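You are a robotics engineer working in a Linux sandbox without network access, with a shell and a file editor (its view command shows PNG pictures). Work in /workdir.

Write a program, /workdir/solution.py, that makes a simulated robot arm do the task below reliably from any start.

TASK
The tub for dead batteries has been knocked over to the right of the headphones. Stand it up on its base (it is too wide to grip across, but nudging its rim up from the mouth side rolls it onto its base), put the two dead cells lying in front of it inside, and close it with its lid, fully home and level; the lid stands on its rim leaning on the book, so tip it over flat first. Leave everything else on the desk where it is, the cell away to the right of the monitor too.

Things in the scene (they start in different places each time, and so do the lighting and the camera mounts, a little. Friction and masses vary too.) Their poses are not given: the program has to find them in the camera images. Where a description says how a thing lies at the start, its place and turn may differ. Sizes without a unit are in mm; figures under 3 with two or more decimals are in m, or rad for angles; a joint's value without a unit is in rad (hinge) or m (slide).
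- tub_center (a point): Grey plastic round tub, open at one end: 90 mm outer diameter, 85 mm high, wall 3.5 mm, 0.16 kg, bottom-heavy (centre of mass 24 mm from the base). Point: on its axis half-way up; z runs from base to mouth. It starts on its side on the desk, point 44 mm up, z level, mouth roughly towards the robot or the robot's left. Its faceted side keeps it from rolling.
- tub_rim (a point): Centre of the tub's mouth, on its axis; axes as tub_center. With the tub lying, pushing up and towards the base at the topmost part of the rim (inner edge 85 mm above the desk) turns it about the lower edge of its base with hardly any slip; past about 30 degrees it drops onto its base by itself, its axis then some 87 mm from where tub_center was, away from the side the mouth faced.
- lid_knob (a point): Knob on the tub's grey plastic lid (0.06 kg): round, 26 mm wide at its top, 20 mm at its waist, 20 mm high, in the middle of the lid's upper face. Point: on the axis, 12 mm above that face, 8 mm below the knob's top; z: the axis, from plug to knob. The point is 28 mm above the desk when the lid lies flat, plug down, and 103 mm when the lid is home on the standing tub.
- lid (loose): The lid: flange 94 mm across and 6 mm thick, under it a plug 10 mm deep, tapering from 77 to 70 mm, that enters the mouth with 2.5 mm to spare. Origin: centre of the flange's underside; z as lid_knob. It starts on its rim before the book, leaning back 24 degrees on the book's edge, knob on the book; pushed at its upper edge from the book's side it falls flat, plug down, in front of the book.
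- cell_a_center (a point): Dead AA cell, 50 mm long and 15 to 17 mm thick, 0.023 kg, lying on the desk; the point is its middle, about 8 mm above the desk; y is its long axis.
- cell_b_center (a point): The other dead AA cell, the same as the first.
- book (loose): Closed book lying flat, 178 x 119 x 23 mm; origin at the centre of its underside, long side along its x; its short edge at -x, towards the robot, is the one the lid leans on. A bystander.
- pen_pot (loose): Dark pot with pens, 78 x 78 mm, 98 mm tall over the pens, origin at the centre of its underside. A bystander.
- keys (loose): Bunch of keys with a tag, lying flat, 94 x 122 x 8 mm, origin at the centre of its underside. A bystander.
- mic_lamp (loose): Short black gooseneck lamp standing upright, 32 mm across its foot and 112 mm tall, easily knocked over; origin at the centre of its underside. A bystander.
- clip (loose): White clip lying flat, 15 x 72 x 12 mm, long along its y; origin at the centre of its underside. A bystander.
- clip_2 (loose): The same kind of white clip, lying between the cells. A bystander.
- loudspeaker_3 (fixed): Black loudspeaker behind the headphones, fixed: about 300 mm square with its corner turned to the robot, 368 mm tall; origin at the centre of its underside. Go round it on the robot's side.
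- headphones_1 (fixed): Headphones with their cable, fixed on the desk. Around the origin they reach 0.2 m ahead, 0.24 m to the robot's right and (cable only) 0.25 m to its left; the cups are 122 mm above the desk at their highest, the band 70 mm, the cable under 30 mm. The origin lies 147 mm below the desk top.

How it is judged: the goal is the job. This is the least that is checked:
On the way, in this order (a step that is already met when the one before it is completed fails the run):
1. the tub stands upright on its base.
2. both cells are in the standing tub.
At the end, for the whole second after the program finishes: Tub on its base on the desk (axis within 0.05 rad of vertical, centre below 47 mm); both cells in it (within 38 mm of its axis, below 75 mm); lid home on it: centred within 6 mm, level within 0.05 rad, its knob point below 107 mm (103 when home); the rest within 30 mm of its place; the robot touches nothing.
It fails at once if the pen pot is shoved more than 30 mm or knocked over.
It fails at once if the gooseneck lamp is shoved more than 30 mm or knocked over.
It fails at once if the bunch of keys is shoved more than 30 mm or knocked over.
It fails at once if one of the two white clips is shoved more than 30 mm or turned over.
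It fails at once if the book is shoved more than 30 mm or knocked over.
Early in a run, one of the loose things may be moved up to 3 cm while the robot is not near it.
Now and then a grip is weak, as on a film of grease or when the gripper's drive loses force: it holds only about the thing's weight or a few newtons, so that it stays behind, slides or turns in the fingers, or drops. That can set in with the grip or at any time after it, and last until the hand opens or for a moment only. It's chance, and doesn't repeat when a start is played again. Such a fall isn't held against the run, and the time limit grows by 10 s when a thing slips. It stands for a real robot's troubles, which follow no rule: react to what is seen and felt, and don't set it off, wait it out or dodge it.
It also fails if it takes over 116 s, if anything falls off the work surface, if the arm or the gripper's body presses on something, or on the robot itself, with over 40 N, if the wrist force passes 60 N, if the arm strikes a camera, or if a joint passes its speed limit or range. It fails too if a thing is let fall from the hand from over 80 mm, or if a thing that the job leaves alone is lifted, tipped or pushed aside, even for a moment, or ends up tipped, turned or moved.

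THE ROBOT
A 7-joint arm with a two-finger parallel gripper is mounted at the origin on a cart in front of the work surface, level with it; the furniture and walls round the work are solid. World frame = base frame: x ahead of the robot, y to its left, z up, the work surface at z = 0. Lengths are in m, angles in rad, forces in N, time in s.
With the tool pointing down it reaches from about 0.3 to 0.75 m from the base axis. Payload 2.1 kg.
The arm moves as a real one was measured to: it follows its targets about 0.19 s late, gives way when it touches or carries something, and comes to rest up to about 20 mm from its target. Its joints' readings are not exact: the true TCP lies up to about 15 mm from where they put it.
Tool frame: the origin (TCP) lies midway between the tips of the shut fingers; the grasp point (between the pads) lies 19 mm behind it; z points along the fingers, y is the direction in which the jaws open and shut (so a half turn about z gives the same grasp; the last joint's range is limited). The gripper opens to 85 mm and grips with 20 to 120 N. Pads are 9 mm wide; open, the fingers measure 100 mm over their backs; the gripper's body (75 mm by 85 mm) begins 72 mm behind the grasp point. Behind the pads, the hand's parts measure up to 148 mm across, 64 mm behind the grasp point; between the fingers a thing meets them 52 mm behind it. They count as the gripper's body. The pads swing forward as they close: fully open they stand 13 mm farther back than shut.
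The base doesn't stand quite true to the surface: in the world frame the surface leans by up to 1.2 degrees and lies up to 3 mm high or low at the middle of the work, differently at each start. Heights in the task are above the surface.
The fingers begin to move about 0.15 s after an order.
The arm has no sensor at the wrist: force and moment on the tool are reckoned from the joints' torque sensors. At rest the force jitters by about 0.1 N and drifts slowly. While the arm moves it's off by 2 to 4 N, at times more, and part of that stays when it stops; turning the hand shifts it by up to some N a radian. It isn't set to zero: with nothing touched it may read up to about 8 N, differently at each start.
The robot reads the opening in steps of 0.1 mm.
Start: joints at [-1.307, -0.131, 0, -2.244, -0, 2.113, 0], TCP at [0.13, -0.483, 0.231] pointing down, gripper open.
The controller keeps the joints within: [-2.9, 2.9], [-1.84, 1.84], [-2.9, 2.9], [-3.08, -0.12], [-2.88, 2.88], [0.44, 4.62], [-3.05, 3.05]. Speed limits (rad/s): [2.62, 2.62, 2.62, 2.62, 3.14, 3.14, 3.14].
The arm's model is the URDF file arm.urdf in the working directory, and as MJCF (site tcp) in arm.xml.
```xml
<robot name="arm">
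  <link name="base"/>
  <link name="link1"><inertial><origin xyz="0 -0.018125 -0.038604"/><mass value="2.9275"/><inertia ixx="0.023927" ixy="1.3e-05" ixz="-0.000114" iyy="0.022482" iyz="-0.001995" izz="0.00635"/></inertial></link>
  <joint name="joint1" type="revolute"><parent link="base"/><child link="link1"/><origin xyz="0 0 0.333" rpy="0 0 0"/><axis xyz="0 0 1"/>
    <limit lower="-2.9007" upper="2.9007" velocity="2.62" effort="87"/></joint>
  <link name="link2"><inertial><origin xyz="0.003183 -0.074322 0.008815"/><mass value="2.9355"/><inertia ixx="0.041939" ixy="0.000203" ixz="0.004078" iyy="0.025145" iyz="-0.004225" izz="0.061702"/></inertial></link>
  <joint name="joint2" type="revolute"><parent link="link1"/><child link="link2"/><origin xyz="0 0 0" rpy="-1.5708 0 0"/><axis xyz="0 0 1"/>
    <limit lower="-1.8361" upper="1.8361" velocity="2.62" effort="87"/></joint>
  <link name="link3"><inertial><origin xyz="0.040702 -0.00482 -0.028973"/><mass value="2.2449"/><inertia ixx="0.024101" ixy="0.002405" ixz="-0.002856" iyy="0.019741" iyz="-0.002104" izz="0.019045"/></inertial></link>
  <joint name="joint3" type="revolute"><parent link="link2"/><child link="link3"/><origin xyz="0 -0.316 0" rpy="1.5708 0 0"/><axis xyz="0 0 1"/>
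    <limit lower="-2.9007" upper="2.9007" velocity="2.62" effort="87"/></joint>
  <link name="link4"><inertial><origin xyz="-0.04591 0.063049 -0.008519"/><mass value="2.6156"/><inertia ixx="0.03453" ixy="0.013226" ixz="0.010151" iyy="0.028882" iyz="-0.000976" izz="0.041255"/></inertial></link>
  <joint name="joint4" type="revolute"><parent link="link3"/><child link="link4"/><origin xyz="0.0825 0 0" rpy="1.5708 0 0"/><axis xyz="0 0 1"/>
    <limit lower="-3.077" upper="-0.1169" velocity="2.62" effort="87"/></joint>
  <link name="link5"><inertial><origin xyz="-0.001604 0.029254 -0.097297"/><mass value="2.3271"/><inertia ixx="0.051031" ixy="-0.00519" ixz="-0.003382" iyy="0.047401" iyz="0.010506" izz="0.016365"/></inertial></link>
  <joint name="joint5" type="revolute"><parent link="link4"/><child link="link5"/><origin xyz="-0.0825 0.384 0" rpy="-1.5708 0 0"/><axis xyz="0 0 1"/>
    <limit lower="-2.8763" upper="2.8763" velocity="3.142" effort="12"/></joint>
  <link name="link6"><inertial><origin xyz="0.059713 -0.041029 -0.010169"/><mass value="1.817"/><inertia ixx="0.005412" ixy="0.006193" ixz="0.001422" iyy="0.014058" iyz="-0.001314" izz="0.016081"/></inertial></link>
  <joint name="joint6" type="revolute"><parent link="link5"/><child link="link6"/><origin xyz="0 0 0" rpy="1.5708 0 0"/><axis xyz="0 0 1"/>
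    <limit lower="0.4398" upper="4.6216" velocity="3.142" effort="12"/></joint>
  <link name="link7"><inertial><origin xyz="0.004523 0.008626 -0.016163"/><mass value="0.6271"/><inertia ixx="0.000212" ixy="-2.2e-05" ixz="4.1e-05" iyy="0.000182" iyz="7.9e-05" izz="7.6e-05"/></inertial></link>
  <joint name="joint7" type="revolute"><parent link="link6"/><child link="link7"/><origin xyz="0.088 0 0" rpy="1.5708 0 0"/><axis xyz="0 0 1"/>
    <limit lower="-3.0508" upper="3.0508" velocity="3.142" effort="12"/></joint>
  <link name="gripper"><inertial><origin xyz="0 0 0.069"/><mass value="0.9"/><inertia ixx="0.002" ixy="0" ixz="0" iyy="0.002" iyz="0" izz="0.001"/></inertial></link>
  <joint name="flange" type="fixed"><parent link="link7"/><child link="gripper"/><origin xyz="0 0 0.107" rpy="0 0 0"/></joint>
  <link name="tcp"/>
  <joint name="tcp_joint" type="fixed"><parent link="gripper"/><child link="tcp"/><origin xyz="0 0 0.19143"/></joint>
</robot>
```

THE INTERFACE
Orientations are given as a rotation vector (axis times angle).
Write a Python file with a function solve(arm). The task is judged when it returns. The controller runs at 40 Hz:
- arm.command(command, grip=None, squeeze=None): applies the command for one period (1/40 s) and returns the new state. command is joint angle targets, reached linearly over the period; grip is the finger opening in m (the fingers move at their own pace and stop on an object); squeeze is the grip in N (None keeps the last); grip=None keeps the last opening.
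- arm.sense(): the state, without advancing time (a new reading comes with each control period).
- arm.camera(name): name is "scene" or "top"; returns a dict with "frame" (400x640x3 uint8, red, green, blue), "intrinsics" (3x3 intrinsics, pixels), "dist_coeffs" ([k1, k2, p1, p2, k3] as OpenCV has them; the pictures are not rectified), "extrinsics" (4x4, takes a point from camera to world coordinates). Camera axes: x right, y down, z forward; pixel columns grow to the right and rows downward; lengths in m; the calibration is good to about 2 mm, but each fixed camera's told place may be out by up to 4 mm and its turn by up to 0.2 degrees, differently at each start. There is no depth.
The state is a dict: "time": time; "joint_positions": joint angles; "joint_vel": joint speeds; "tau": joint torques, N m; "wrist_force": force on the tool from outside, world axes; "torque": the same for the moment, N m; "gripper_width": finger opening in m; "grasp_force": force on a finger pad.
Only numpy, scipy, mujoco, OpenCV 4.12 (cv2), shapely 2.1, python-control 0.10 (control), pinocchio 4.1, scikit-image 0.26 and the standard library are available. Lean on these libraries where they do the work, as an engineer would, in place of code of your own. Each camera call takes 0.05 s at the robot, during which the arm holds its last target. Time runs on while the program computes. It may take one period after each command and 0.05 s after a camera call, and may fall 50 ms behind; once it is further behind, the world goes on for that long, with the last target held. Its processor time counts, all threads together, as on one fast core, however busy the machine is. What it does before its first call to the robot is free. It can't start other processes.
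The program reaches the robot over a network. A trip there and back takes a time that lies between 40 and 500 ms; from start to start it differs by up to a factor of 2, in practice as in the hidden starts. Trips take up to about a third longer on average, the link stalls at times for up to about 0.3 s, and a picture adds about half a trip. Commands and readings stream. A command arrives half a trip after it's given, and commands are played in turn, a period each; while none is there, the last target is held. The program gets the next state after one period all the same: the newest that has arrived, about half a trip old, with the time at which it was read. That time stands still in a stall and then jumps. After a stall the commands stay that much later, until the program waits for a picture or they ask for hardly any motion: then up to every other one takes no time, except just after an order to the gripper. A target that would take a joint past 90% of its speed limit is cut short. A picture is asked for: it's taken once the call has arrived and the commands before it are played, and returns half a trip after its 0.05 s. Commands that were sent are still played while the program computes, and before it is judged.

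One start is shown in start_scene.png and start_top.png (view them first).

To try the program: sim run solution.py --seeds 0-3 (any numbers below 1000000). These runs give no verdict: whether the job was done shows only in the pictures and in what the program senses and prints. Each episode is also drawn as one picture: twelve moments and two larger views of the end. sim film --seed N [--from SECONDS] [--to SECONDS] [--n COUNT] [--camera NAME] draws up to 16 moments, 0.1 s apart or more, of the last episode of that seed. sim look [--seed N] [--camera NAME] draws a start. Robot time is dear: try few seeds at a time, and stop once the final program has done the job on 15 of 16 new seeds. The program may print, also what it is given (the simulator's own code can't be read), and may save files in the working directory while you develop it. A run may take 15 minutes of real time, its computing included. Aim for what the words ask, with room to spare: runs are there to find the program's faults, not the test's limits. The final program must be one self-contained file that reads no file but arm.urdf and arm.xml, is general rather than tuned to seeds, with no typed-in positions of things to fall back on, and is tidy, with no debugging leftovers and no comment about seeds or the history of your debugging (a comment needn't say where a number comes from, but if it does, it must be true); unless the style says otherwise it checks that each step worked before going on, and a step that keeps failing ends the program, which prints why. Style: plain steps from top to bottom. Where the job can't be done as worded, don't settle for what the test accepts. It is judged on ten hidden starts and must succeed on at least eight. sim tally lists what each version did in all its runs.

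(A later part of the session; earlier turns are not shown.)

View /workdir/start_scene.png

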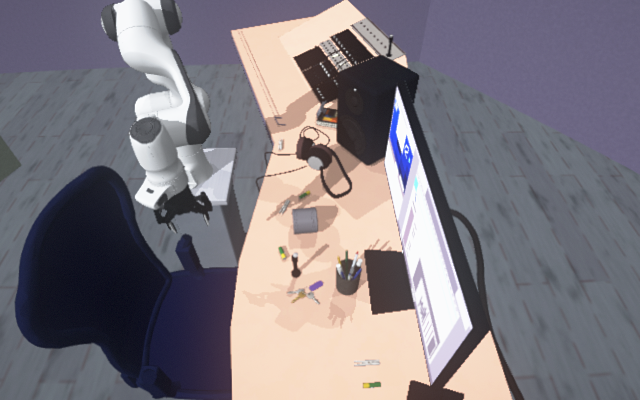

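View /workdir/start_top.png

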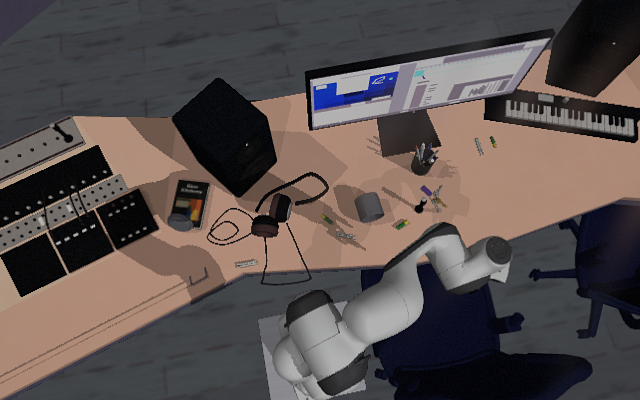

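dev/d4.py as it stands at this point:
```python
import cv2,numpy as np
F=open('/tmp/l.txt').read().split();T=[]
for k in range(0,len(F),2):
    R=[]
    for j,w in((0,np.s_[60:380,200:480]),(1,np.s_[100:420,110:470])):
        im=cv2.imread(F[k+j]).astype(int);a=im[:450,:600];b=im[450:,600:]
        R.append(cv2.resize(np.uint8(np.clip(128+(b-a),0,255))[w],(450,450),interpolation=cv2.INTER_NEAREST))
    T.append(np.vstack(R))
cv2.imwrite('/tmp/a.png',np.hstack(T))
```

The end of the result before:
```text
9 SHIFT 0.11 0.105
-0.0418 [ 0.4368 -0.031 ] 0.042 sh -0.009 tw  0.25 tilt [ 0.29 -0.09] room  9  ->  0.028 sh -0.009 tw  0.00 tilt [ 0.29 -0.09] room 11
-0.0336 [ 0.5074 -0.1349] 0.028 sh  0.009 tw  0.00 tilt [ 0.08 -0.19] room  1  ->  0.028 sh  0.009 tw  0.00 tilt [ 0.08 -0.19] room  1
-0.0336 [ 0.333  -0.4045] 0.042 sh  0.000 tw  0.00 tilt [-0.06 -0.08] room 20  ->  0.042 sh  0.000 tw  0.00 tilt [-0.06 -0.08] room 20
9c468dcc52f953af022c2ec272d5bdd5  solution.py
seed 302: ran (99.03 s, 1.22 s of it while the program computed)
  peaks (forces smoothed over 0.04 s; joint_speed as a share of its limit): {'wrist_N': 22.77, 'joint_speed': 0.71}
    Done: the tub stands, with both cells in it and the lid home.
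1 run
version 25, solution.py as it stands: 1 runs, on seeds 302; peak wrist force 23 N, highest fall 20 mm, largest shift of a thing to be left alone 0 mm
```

```bash
cd /workdir; sim run solution.py --seeds 400-403 | grep -v "drawn\|printed"; sim tally | tail -1
```

```text
seed 400: ran (96.92 s, 1.0 s of it while the program computed)
  peaks (forces smoothed over 0.04 s; joint_speed as a share of its limit): {'wrist_N': 14.99, 'joint_speed': 0.65}
    Done: the tub stands, with both cells in it and the lid home.
seed 401: ran (86.68 s, 0.79 s of it while the program computed)
  peaks (forces smoothed over 0.04 s; joint_speed as a share of its limit): {'wrist_N': 15.52, 'joint_speed': 0.66}
    Done: the tub stands, with both cells in it and the lid home.
seed 402: ran (82.96 s, 0.84 s of it while the program computed)
  peaks (forces smoothed over 0.04 s; joint_speed as a share of its limit): {'wrist_N': 15.82, 'joint_speed': 0.65}
    Done: the tub stands, with both cells in it and the lid home.
seed 403: ran (80.48 s, 0.78 s of it while the program computed)
  peaks (forces smoothed over 0.04 s; joint_speed as a share of its limit): {'wrist_N': 14.78, 'joint_speed': 0.66}
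    Done: the tub stands, with both cells in it and the lid home.
4 run
version 25, solution.py as it stands: 5 runs, on seeds 302,400-403; peak wrist force 23 N, highest fall 24 mm, largest shift of a thing to be left alone 1 mm
```

```bash
cd /workdir; for s in 400 401 402 403; do for c in scene top; do sim film --seed $s --from 12.5 --to 200 --n 4 --camera $c; done; done | sed 's/picture: //' > /tmp/l.txt; python dev/d4.py; sim run solution.py --seeds 404-407 | grep -v "drawn\|printed"; sim tally | tail -1
```

View /tmp/a.png

```text
seed 404: ran (84.04 s, 0.78 s of it while the program computed)
  peaks (forces smoothed over 0.04 s; joint_speed as a share of its limit): {'wrist_N': 14.09, 'joint_speed': 0.66}
    Done: the tub stands, with both cells in it and the lid home.
seed 405: ran (85.66 s, 0.86 s of it while the program computed)
  peaks (forces smoothed over 0.04 s; joint_speed as a share of its limit): {'wrist_N': 16.6, 'joint_speed': 0.66}
    Done: the tub stands, with both cells in it and the lid home.
seed 406: ran (81.24 s, 0.82 s of it while the program computed)
  peaks (forces smoothed over 0.04 s; joint_speed as a share of its limit): {'wrist_N': 13.66, 'joint_speed': 0.66}
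    Done: the tub stands, with both cells in it and the lid home.
seed 407: ran (86.78 s, 0.82 s of it while the program computed)
  peaks (forces smoothed over 0.04 s; joint_speed as a share of its limit): {'wrist_N': 16.87, 'joint_speed': 0.67}
    Done: the tub stands, with both cells in it and the lid home.
4 run
version 25, solution.py as it stands: 9 runs, on seeds 302,400-407; peak wrist force 23 N, highest fall 24 mm, largest shift of a thing to be left alone 1 mm
```

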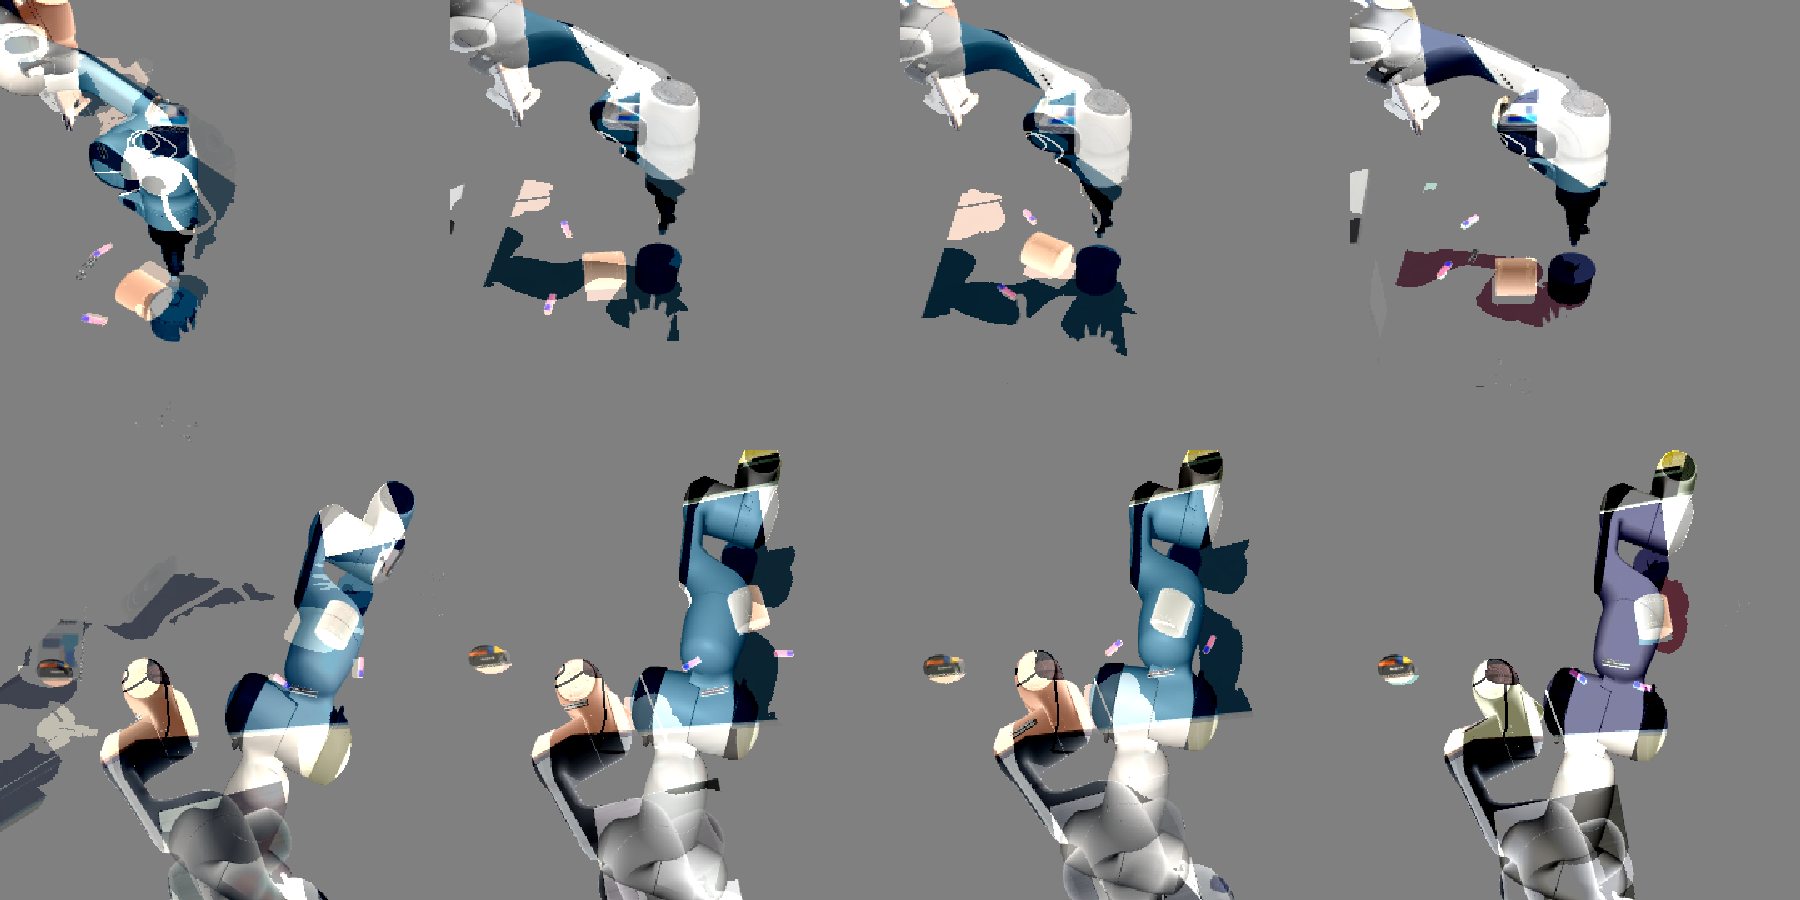

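```bash
cd /workdir; sim run solution.py --seeds 408-411 | grep -v "drawn\|printed"; sim tally | tail -1
```

```text
seed 408: ran (84.13 s, 0.81 s of it while the program computed)
  peaks (forces smoothed over 0.04 s; joint_speed as a share of its limit): {'wrist_N': 15.65, 'joint_speed': 0.66}
    Done: the tub stands, with both cells in it and the lid home.
seed 409: ran (92.08 s, 0.91 s of it while the program computed)
  peaks (forces smoothed over 0.04 s; joint_speed as a share of its limit): {'wrist_N': 16.46, 'joint_speed': 0.65}
    Done: the tub stands, with both cells in it and the lid home.
seed 410: ran (94.73 s, 0.96 s of it while the program computed)
  peaks (forces smoothed over 0.04 s; joint_speed as a share of its limit): {'wrist_N': 12.51, 'joint_speed': 0.66}
    Done: the tub stands, with both cells in it and the lid home.
seed 411: ran (82.56 s, 0.91 s of it while the program computed)
  peaks (forces smoothed over 0.04 s; joint_speed as a share of its limit): {'wrist_N': 21.75, 'joint_speed': 0.65}
    Done: the tub stands, with both cells in it and the lid home.
4 run
version 25, solution.py as it stands: 13 runs, on seeds 302,400-411; peak wrist force 23 N, highest fall 24 mm, largest shift of a thing to be left alone 1 mm
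```

```bash
cd /workdir; sim run solution.py --seeds 412-415 | grep -v "drawn\|printed"; sim tally | tail -16; md5sum solution.py
python - <<'EOF'
import cv2,glob,os,numpy as np
T=[]
for s in range(400,416):
    f=max(glob.glob(f'pics/film_*_{s}.png'),key=os.path.getmtime);im=cv2.imread(f)
    c=cv2.resize(im[860:1020,810:990],None,fx=2,fy=2,interpolation=cv2.INTER_CUBIC);cv2.putText(c,str(s),(4,20),0,.7,(0,0,255),2);T.append(c)
cv2.imwrite('/tmp/f.png',np.vstack([np.hstack(T[i:i+4]) for i in range(0,16,4)]))
EOF
for s in 404 405 406 407 408 409 410 411 412 413 414 415; do sim film --seed $s --from 12.5 --to 69 --n 4 --camera scene; done | sed 's/picture: //' > /tmp/l.txt; python - <<'EOF'
import cv2,numpy as np
T=[]
for s,f in zip(range(404,416),open('/tmp/l.txt').read().split()):
    im=cv2.imread(f).astype(int);c=cv2.resize(np.uint8(np.clip(128+im[450:,600:]-im[:450,:600],0,255))[90:370,200:420],None,fx=1.8,fy=1.8,interpolation=cv2.INTER_NEAREST);cv2.putText(c,str(s),(4,490),0,.7,(0,0,255),2);T.append(c)
cv2.imwrite('/tmp/a.png',np.vstack([np.hstack(T[i:i+4]) for i in range(0,12,4)]))
EOF
```

View /tmp/f.png

View /tmp/a.png

```text
seed 412: ran (89.29 s, 0.98 s of it while the program computed)
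  peaks (forces smoothed over 0.04 s; joint_speed as a share of its limit): {'wrist_N': 16.05, 'joint_speed': 0.65}
    Done: the tub stands, with both cells in it and the lid home.
seed 413: ran (94.42 s, 0.94 s of it while the program computed)
  peaks (forces smoothed over 0.04 s; joint_speed as a share of its limit): {'wrist_N': 20.03, 'joint_speed': 0.66}
    Done: the tub stands, with both cells in it and the lid home.
seed 414: ran (96.61 s, 0.97 s of it while the program computed)
  peaks (forces smoothed over 0.04 s; joint_speed as a share of its limit): {'wrist_N': 14.63, 'joint_speed': 0.66}
    Done: the tub stands, with both cells in it and the lid home.
seed 415: ran (14.89 s, 0.26 s of it while the program computed)
  peaks (forces smoothed over 0.04 s; joint_speed as a share of its limit): {'wrist_N': 12.59, 'joint_speed': 0.66}
    Stopped: the tub is not to be seen.
4 run
versions 1-13: 64 runs
version 14, dev/logged.py: 1 runs, on seeds 122; peak wrist force 12 N, highest fall 20 mm, largest shift of a thing to be left alone 0 mm
version 15, solution.py: 8 runs, on seeds 123-130; peak wrist force 32 N, highest fall 26 mm, largest shift of a thing to be left alone 12 mm
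version 16, dev/logged.py: 2 runs, on seeds 129-130; peak wrist force 32 N, highest fall 17 mm, largest shift of a thing to be left alone 13 mm
version 17, dev/logged.py: 3 runs, on seeds 129-130,203; peak wrist force 18 N, highest fall 19 mm, largest shift of a thing to be left alone 0 mm
version 18, dev/look.py: 32 runs, on seeds 200-231; peak wrist force 4 N, highest fall 0 mm, largest shift of a thing to be left alone 0 mm
version 19, solution.py: 4 runs, on seeds 203,205,225,227; peak wrist force 24 N, highest fall 24 mm, largest shift of a thing to be left alone 0 mm
version 20, solution.py: 2 runs, on seeds 203,230; peak wrist force 14 N, highest fall 21 mm, largest shift of a thing to be left alone 0 mm
version 21, dev/logged.py: 1 runs, on seeds 230; peak wrist force 13 N, highest fall 6 mm, largest shift of a thing to be left alone 0 mm
version 22, dev/logged.py: 1 runs, on seeds 230; peak wrist force 16 N, highest fall 14 mm, largest shift of a thing to be left alone 0 mm
version 23, solution.py: 4 runs, on seeds 300-303; peak wrist force 25 N, highest fall 25 mm, largest shift of a thing to be left alone 7 mm
version 24, dev/logged.py: 1 runs, on seeds 302; peak wrist force 25 N, highest fall 24 mm, largest shift of a thing to be left alone 6 mm
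version 25, solution.py as it stands: 17 runs, on seeds 302,400-415; peak wrist force 23 N, highest fall 25 mm, largest shift of a thing to be left alone 1 mm
9c468dcc52f953af022c2ec272d5bdd5  solution.py
```

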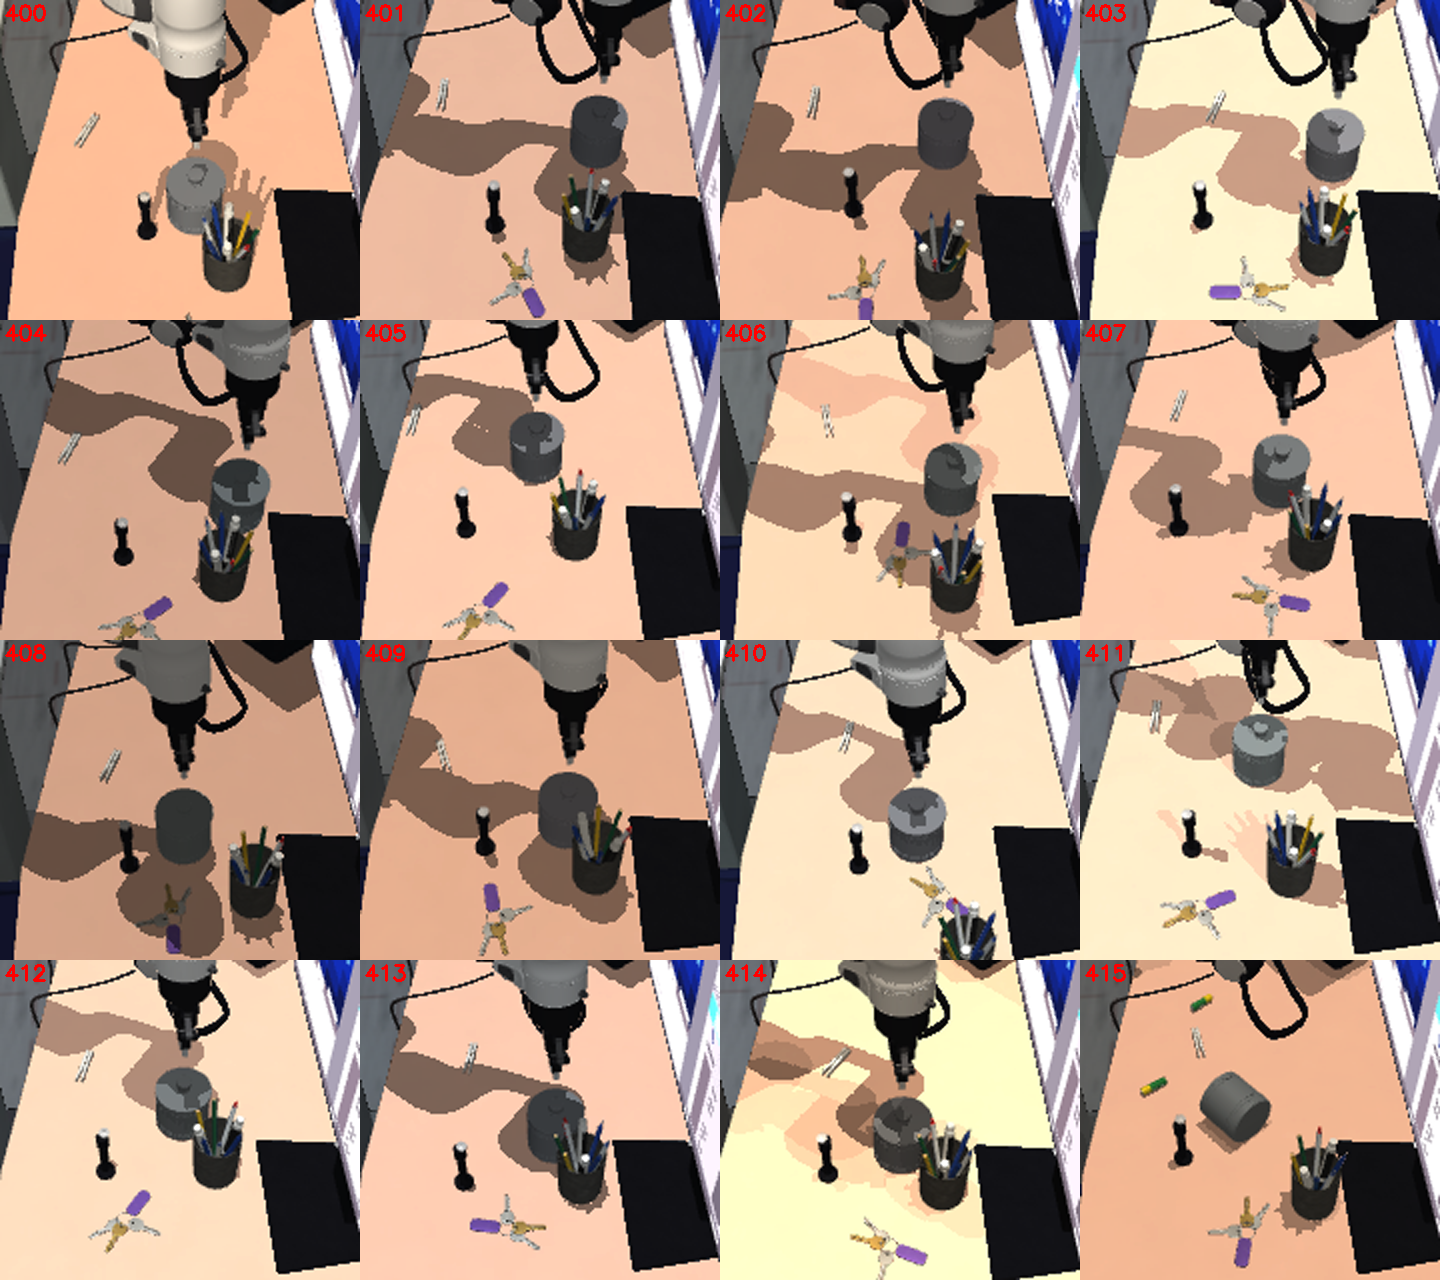

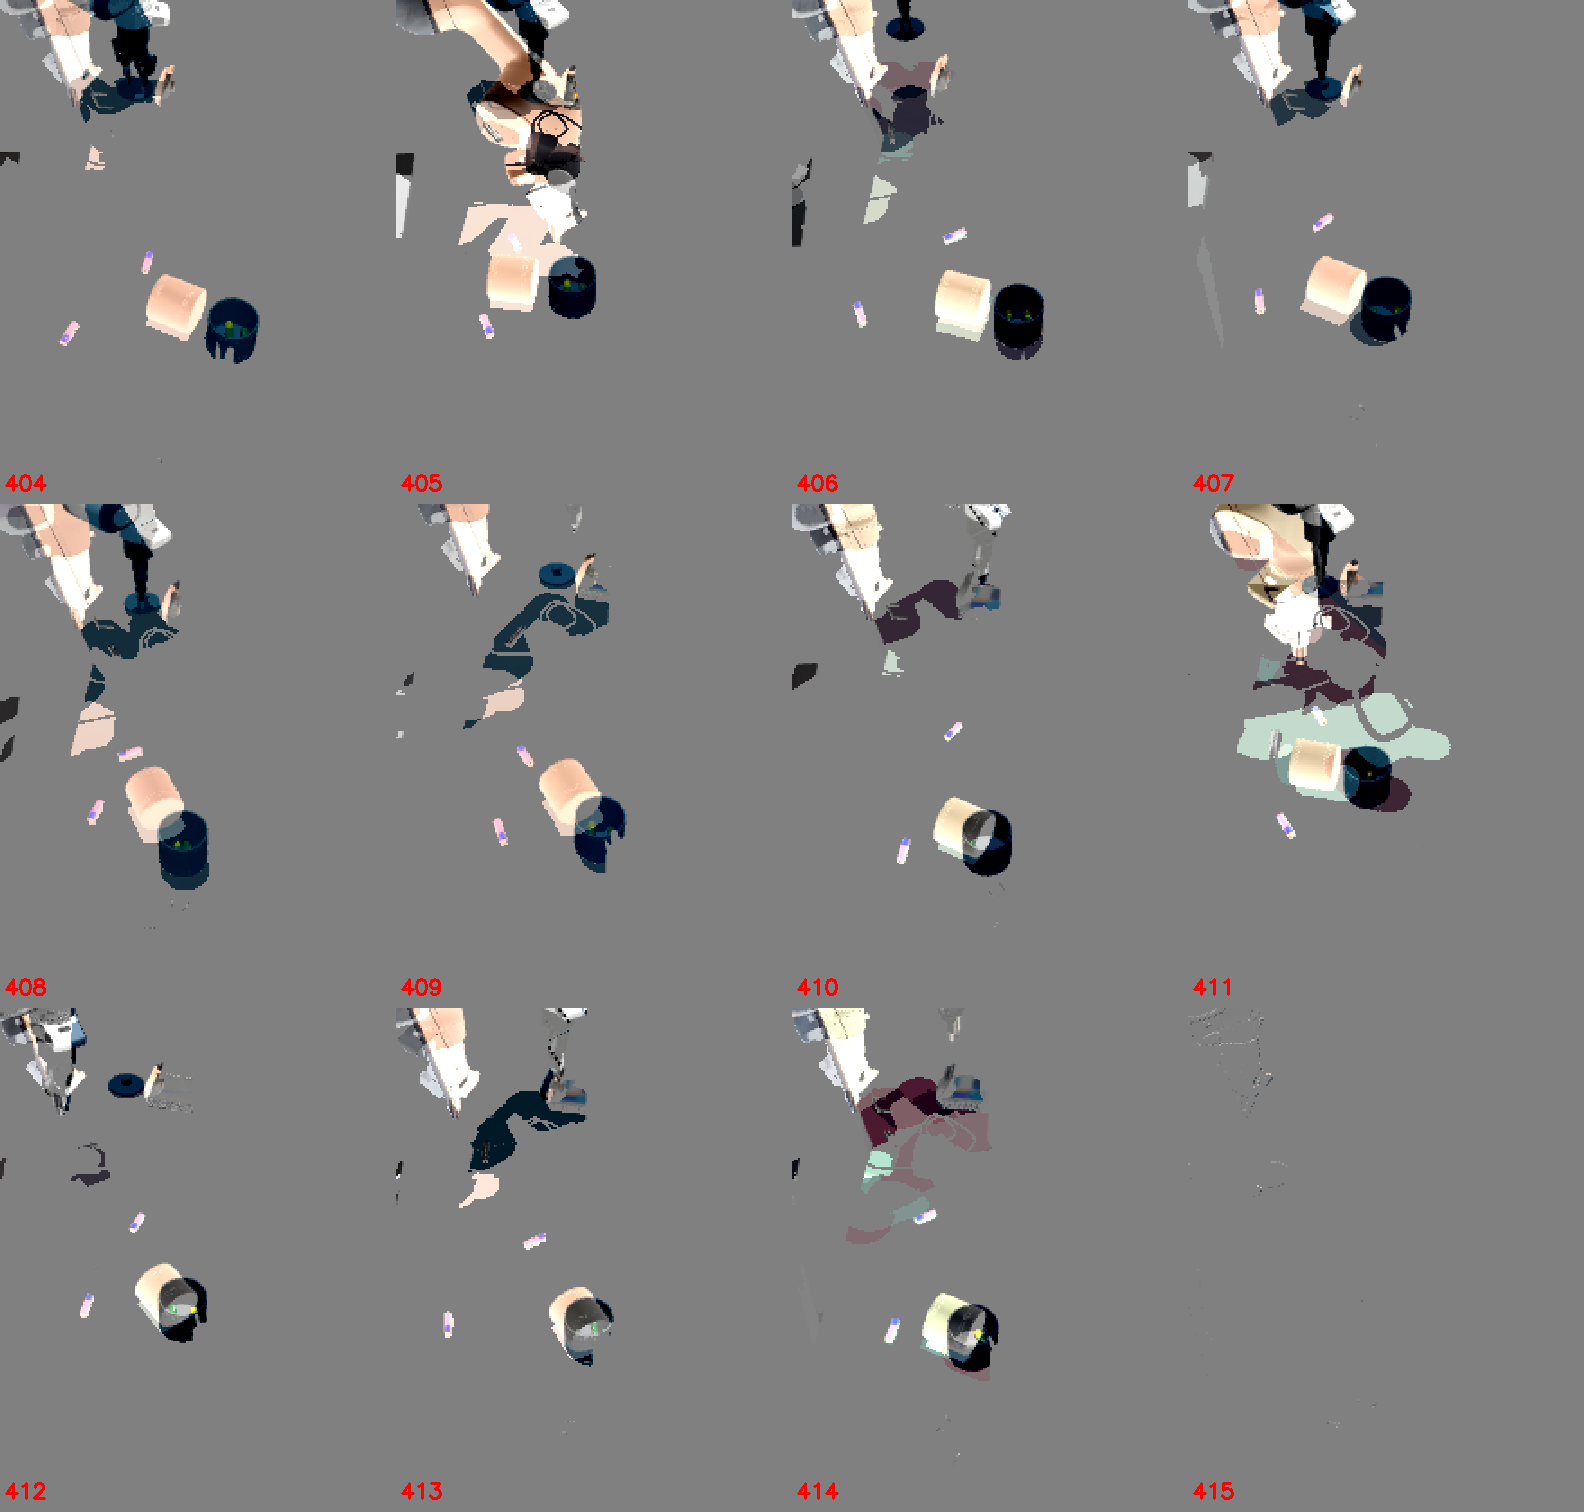

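```bash
cd /workdir; cp $(ls -t pics/film*_415.png | head -1) /tmp/f.png
```

View /tmp/f.png

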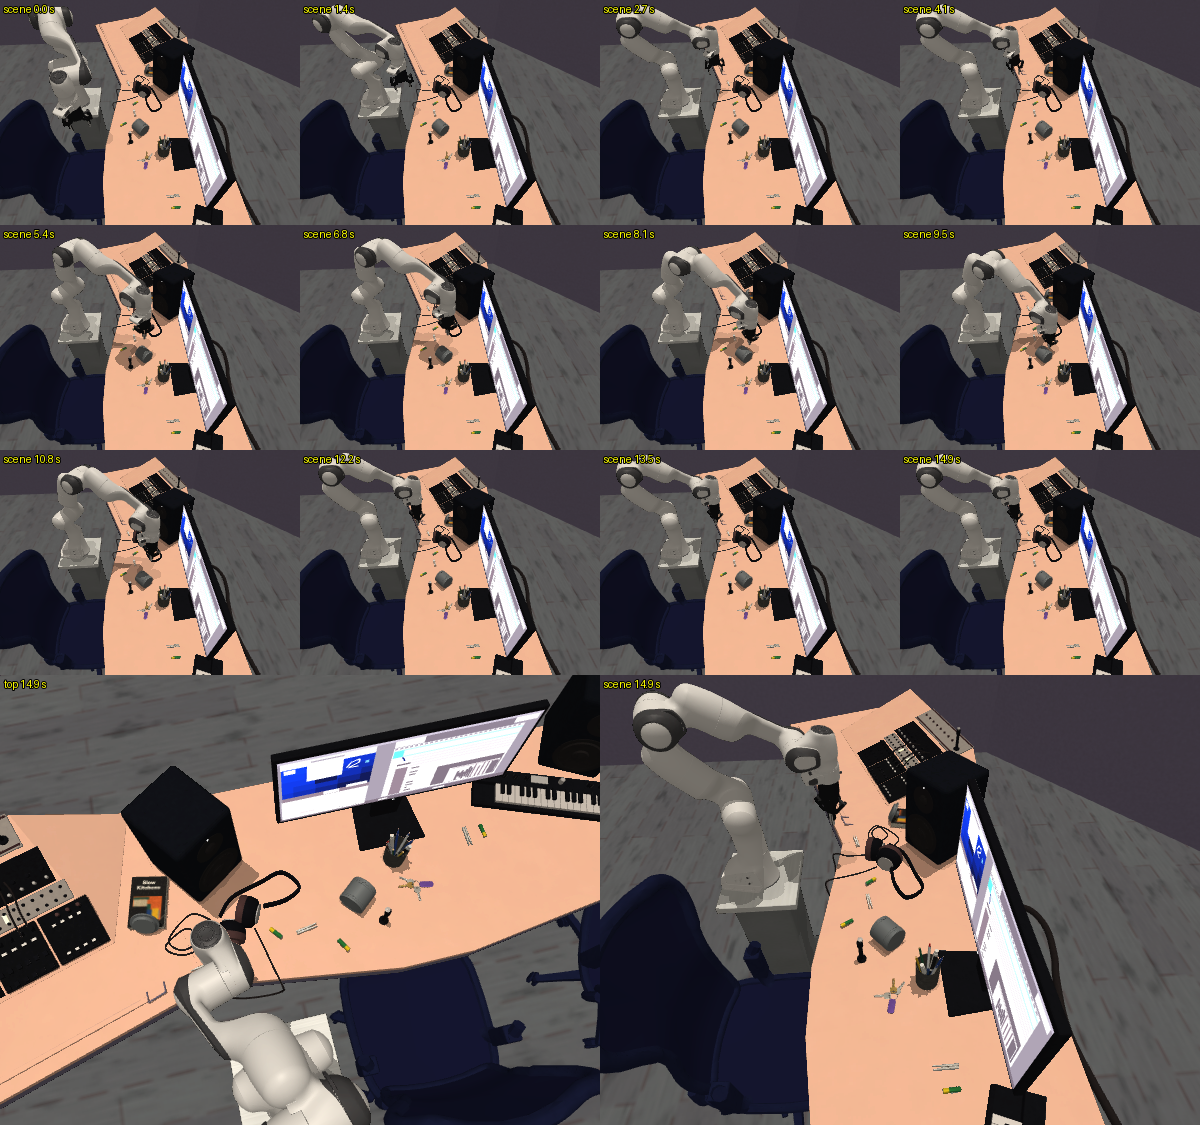

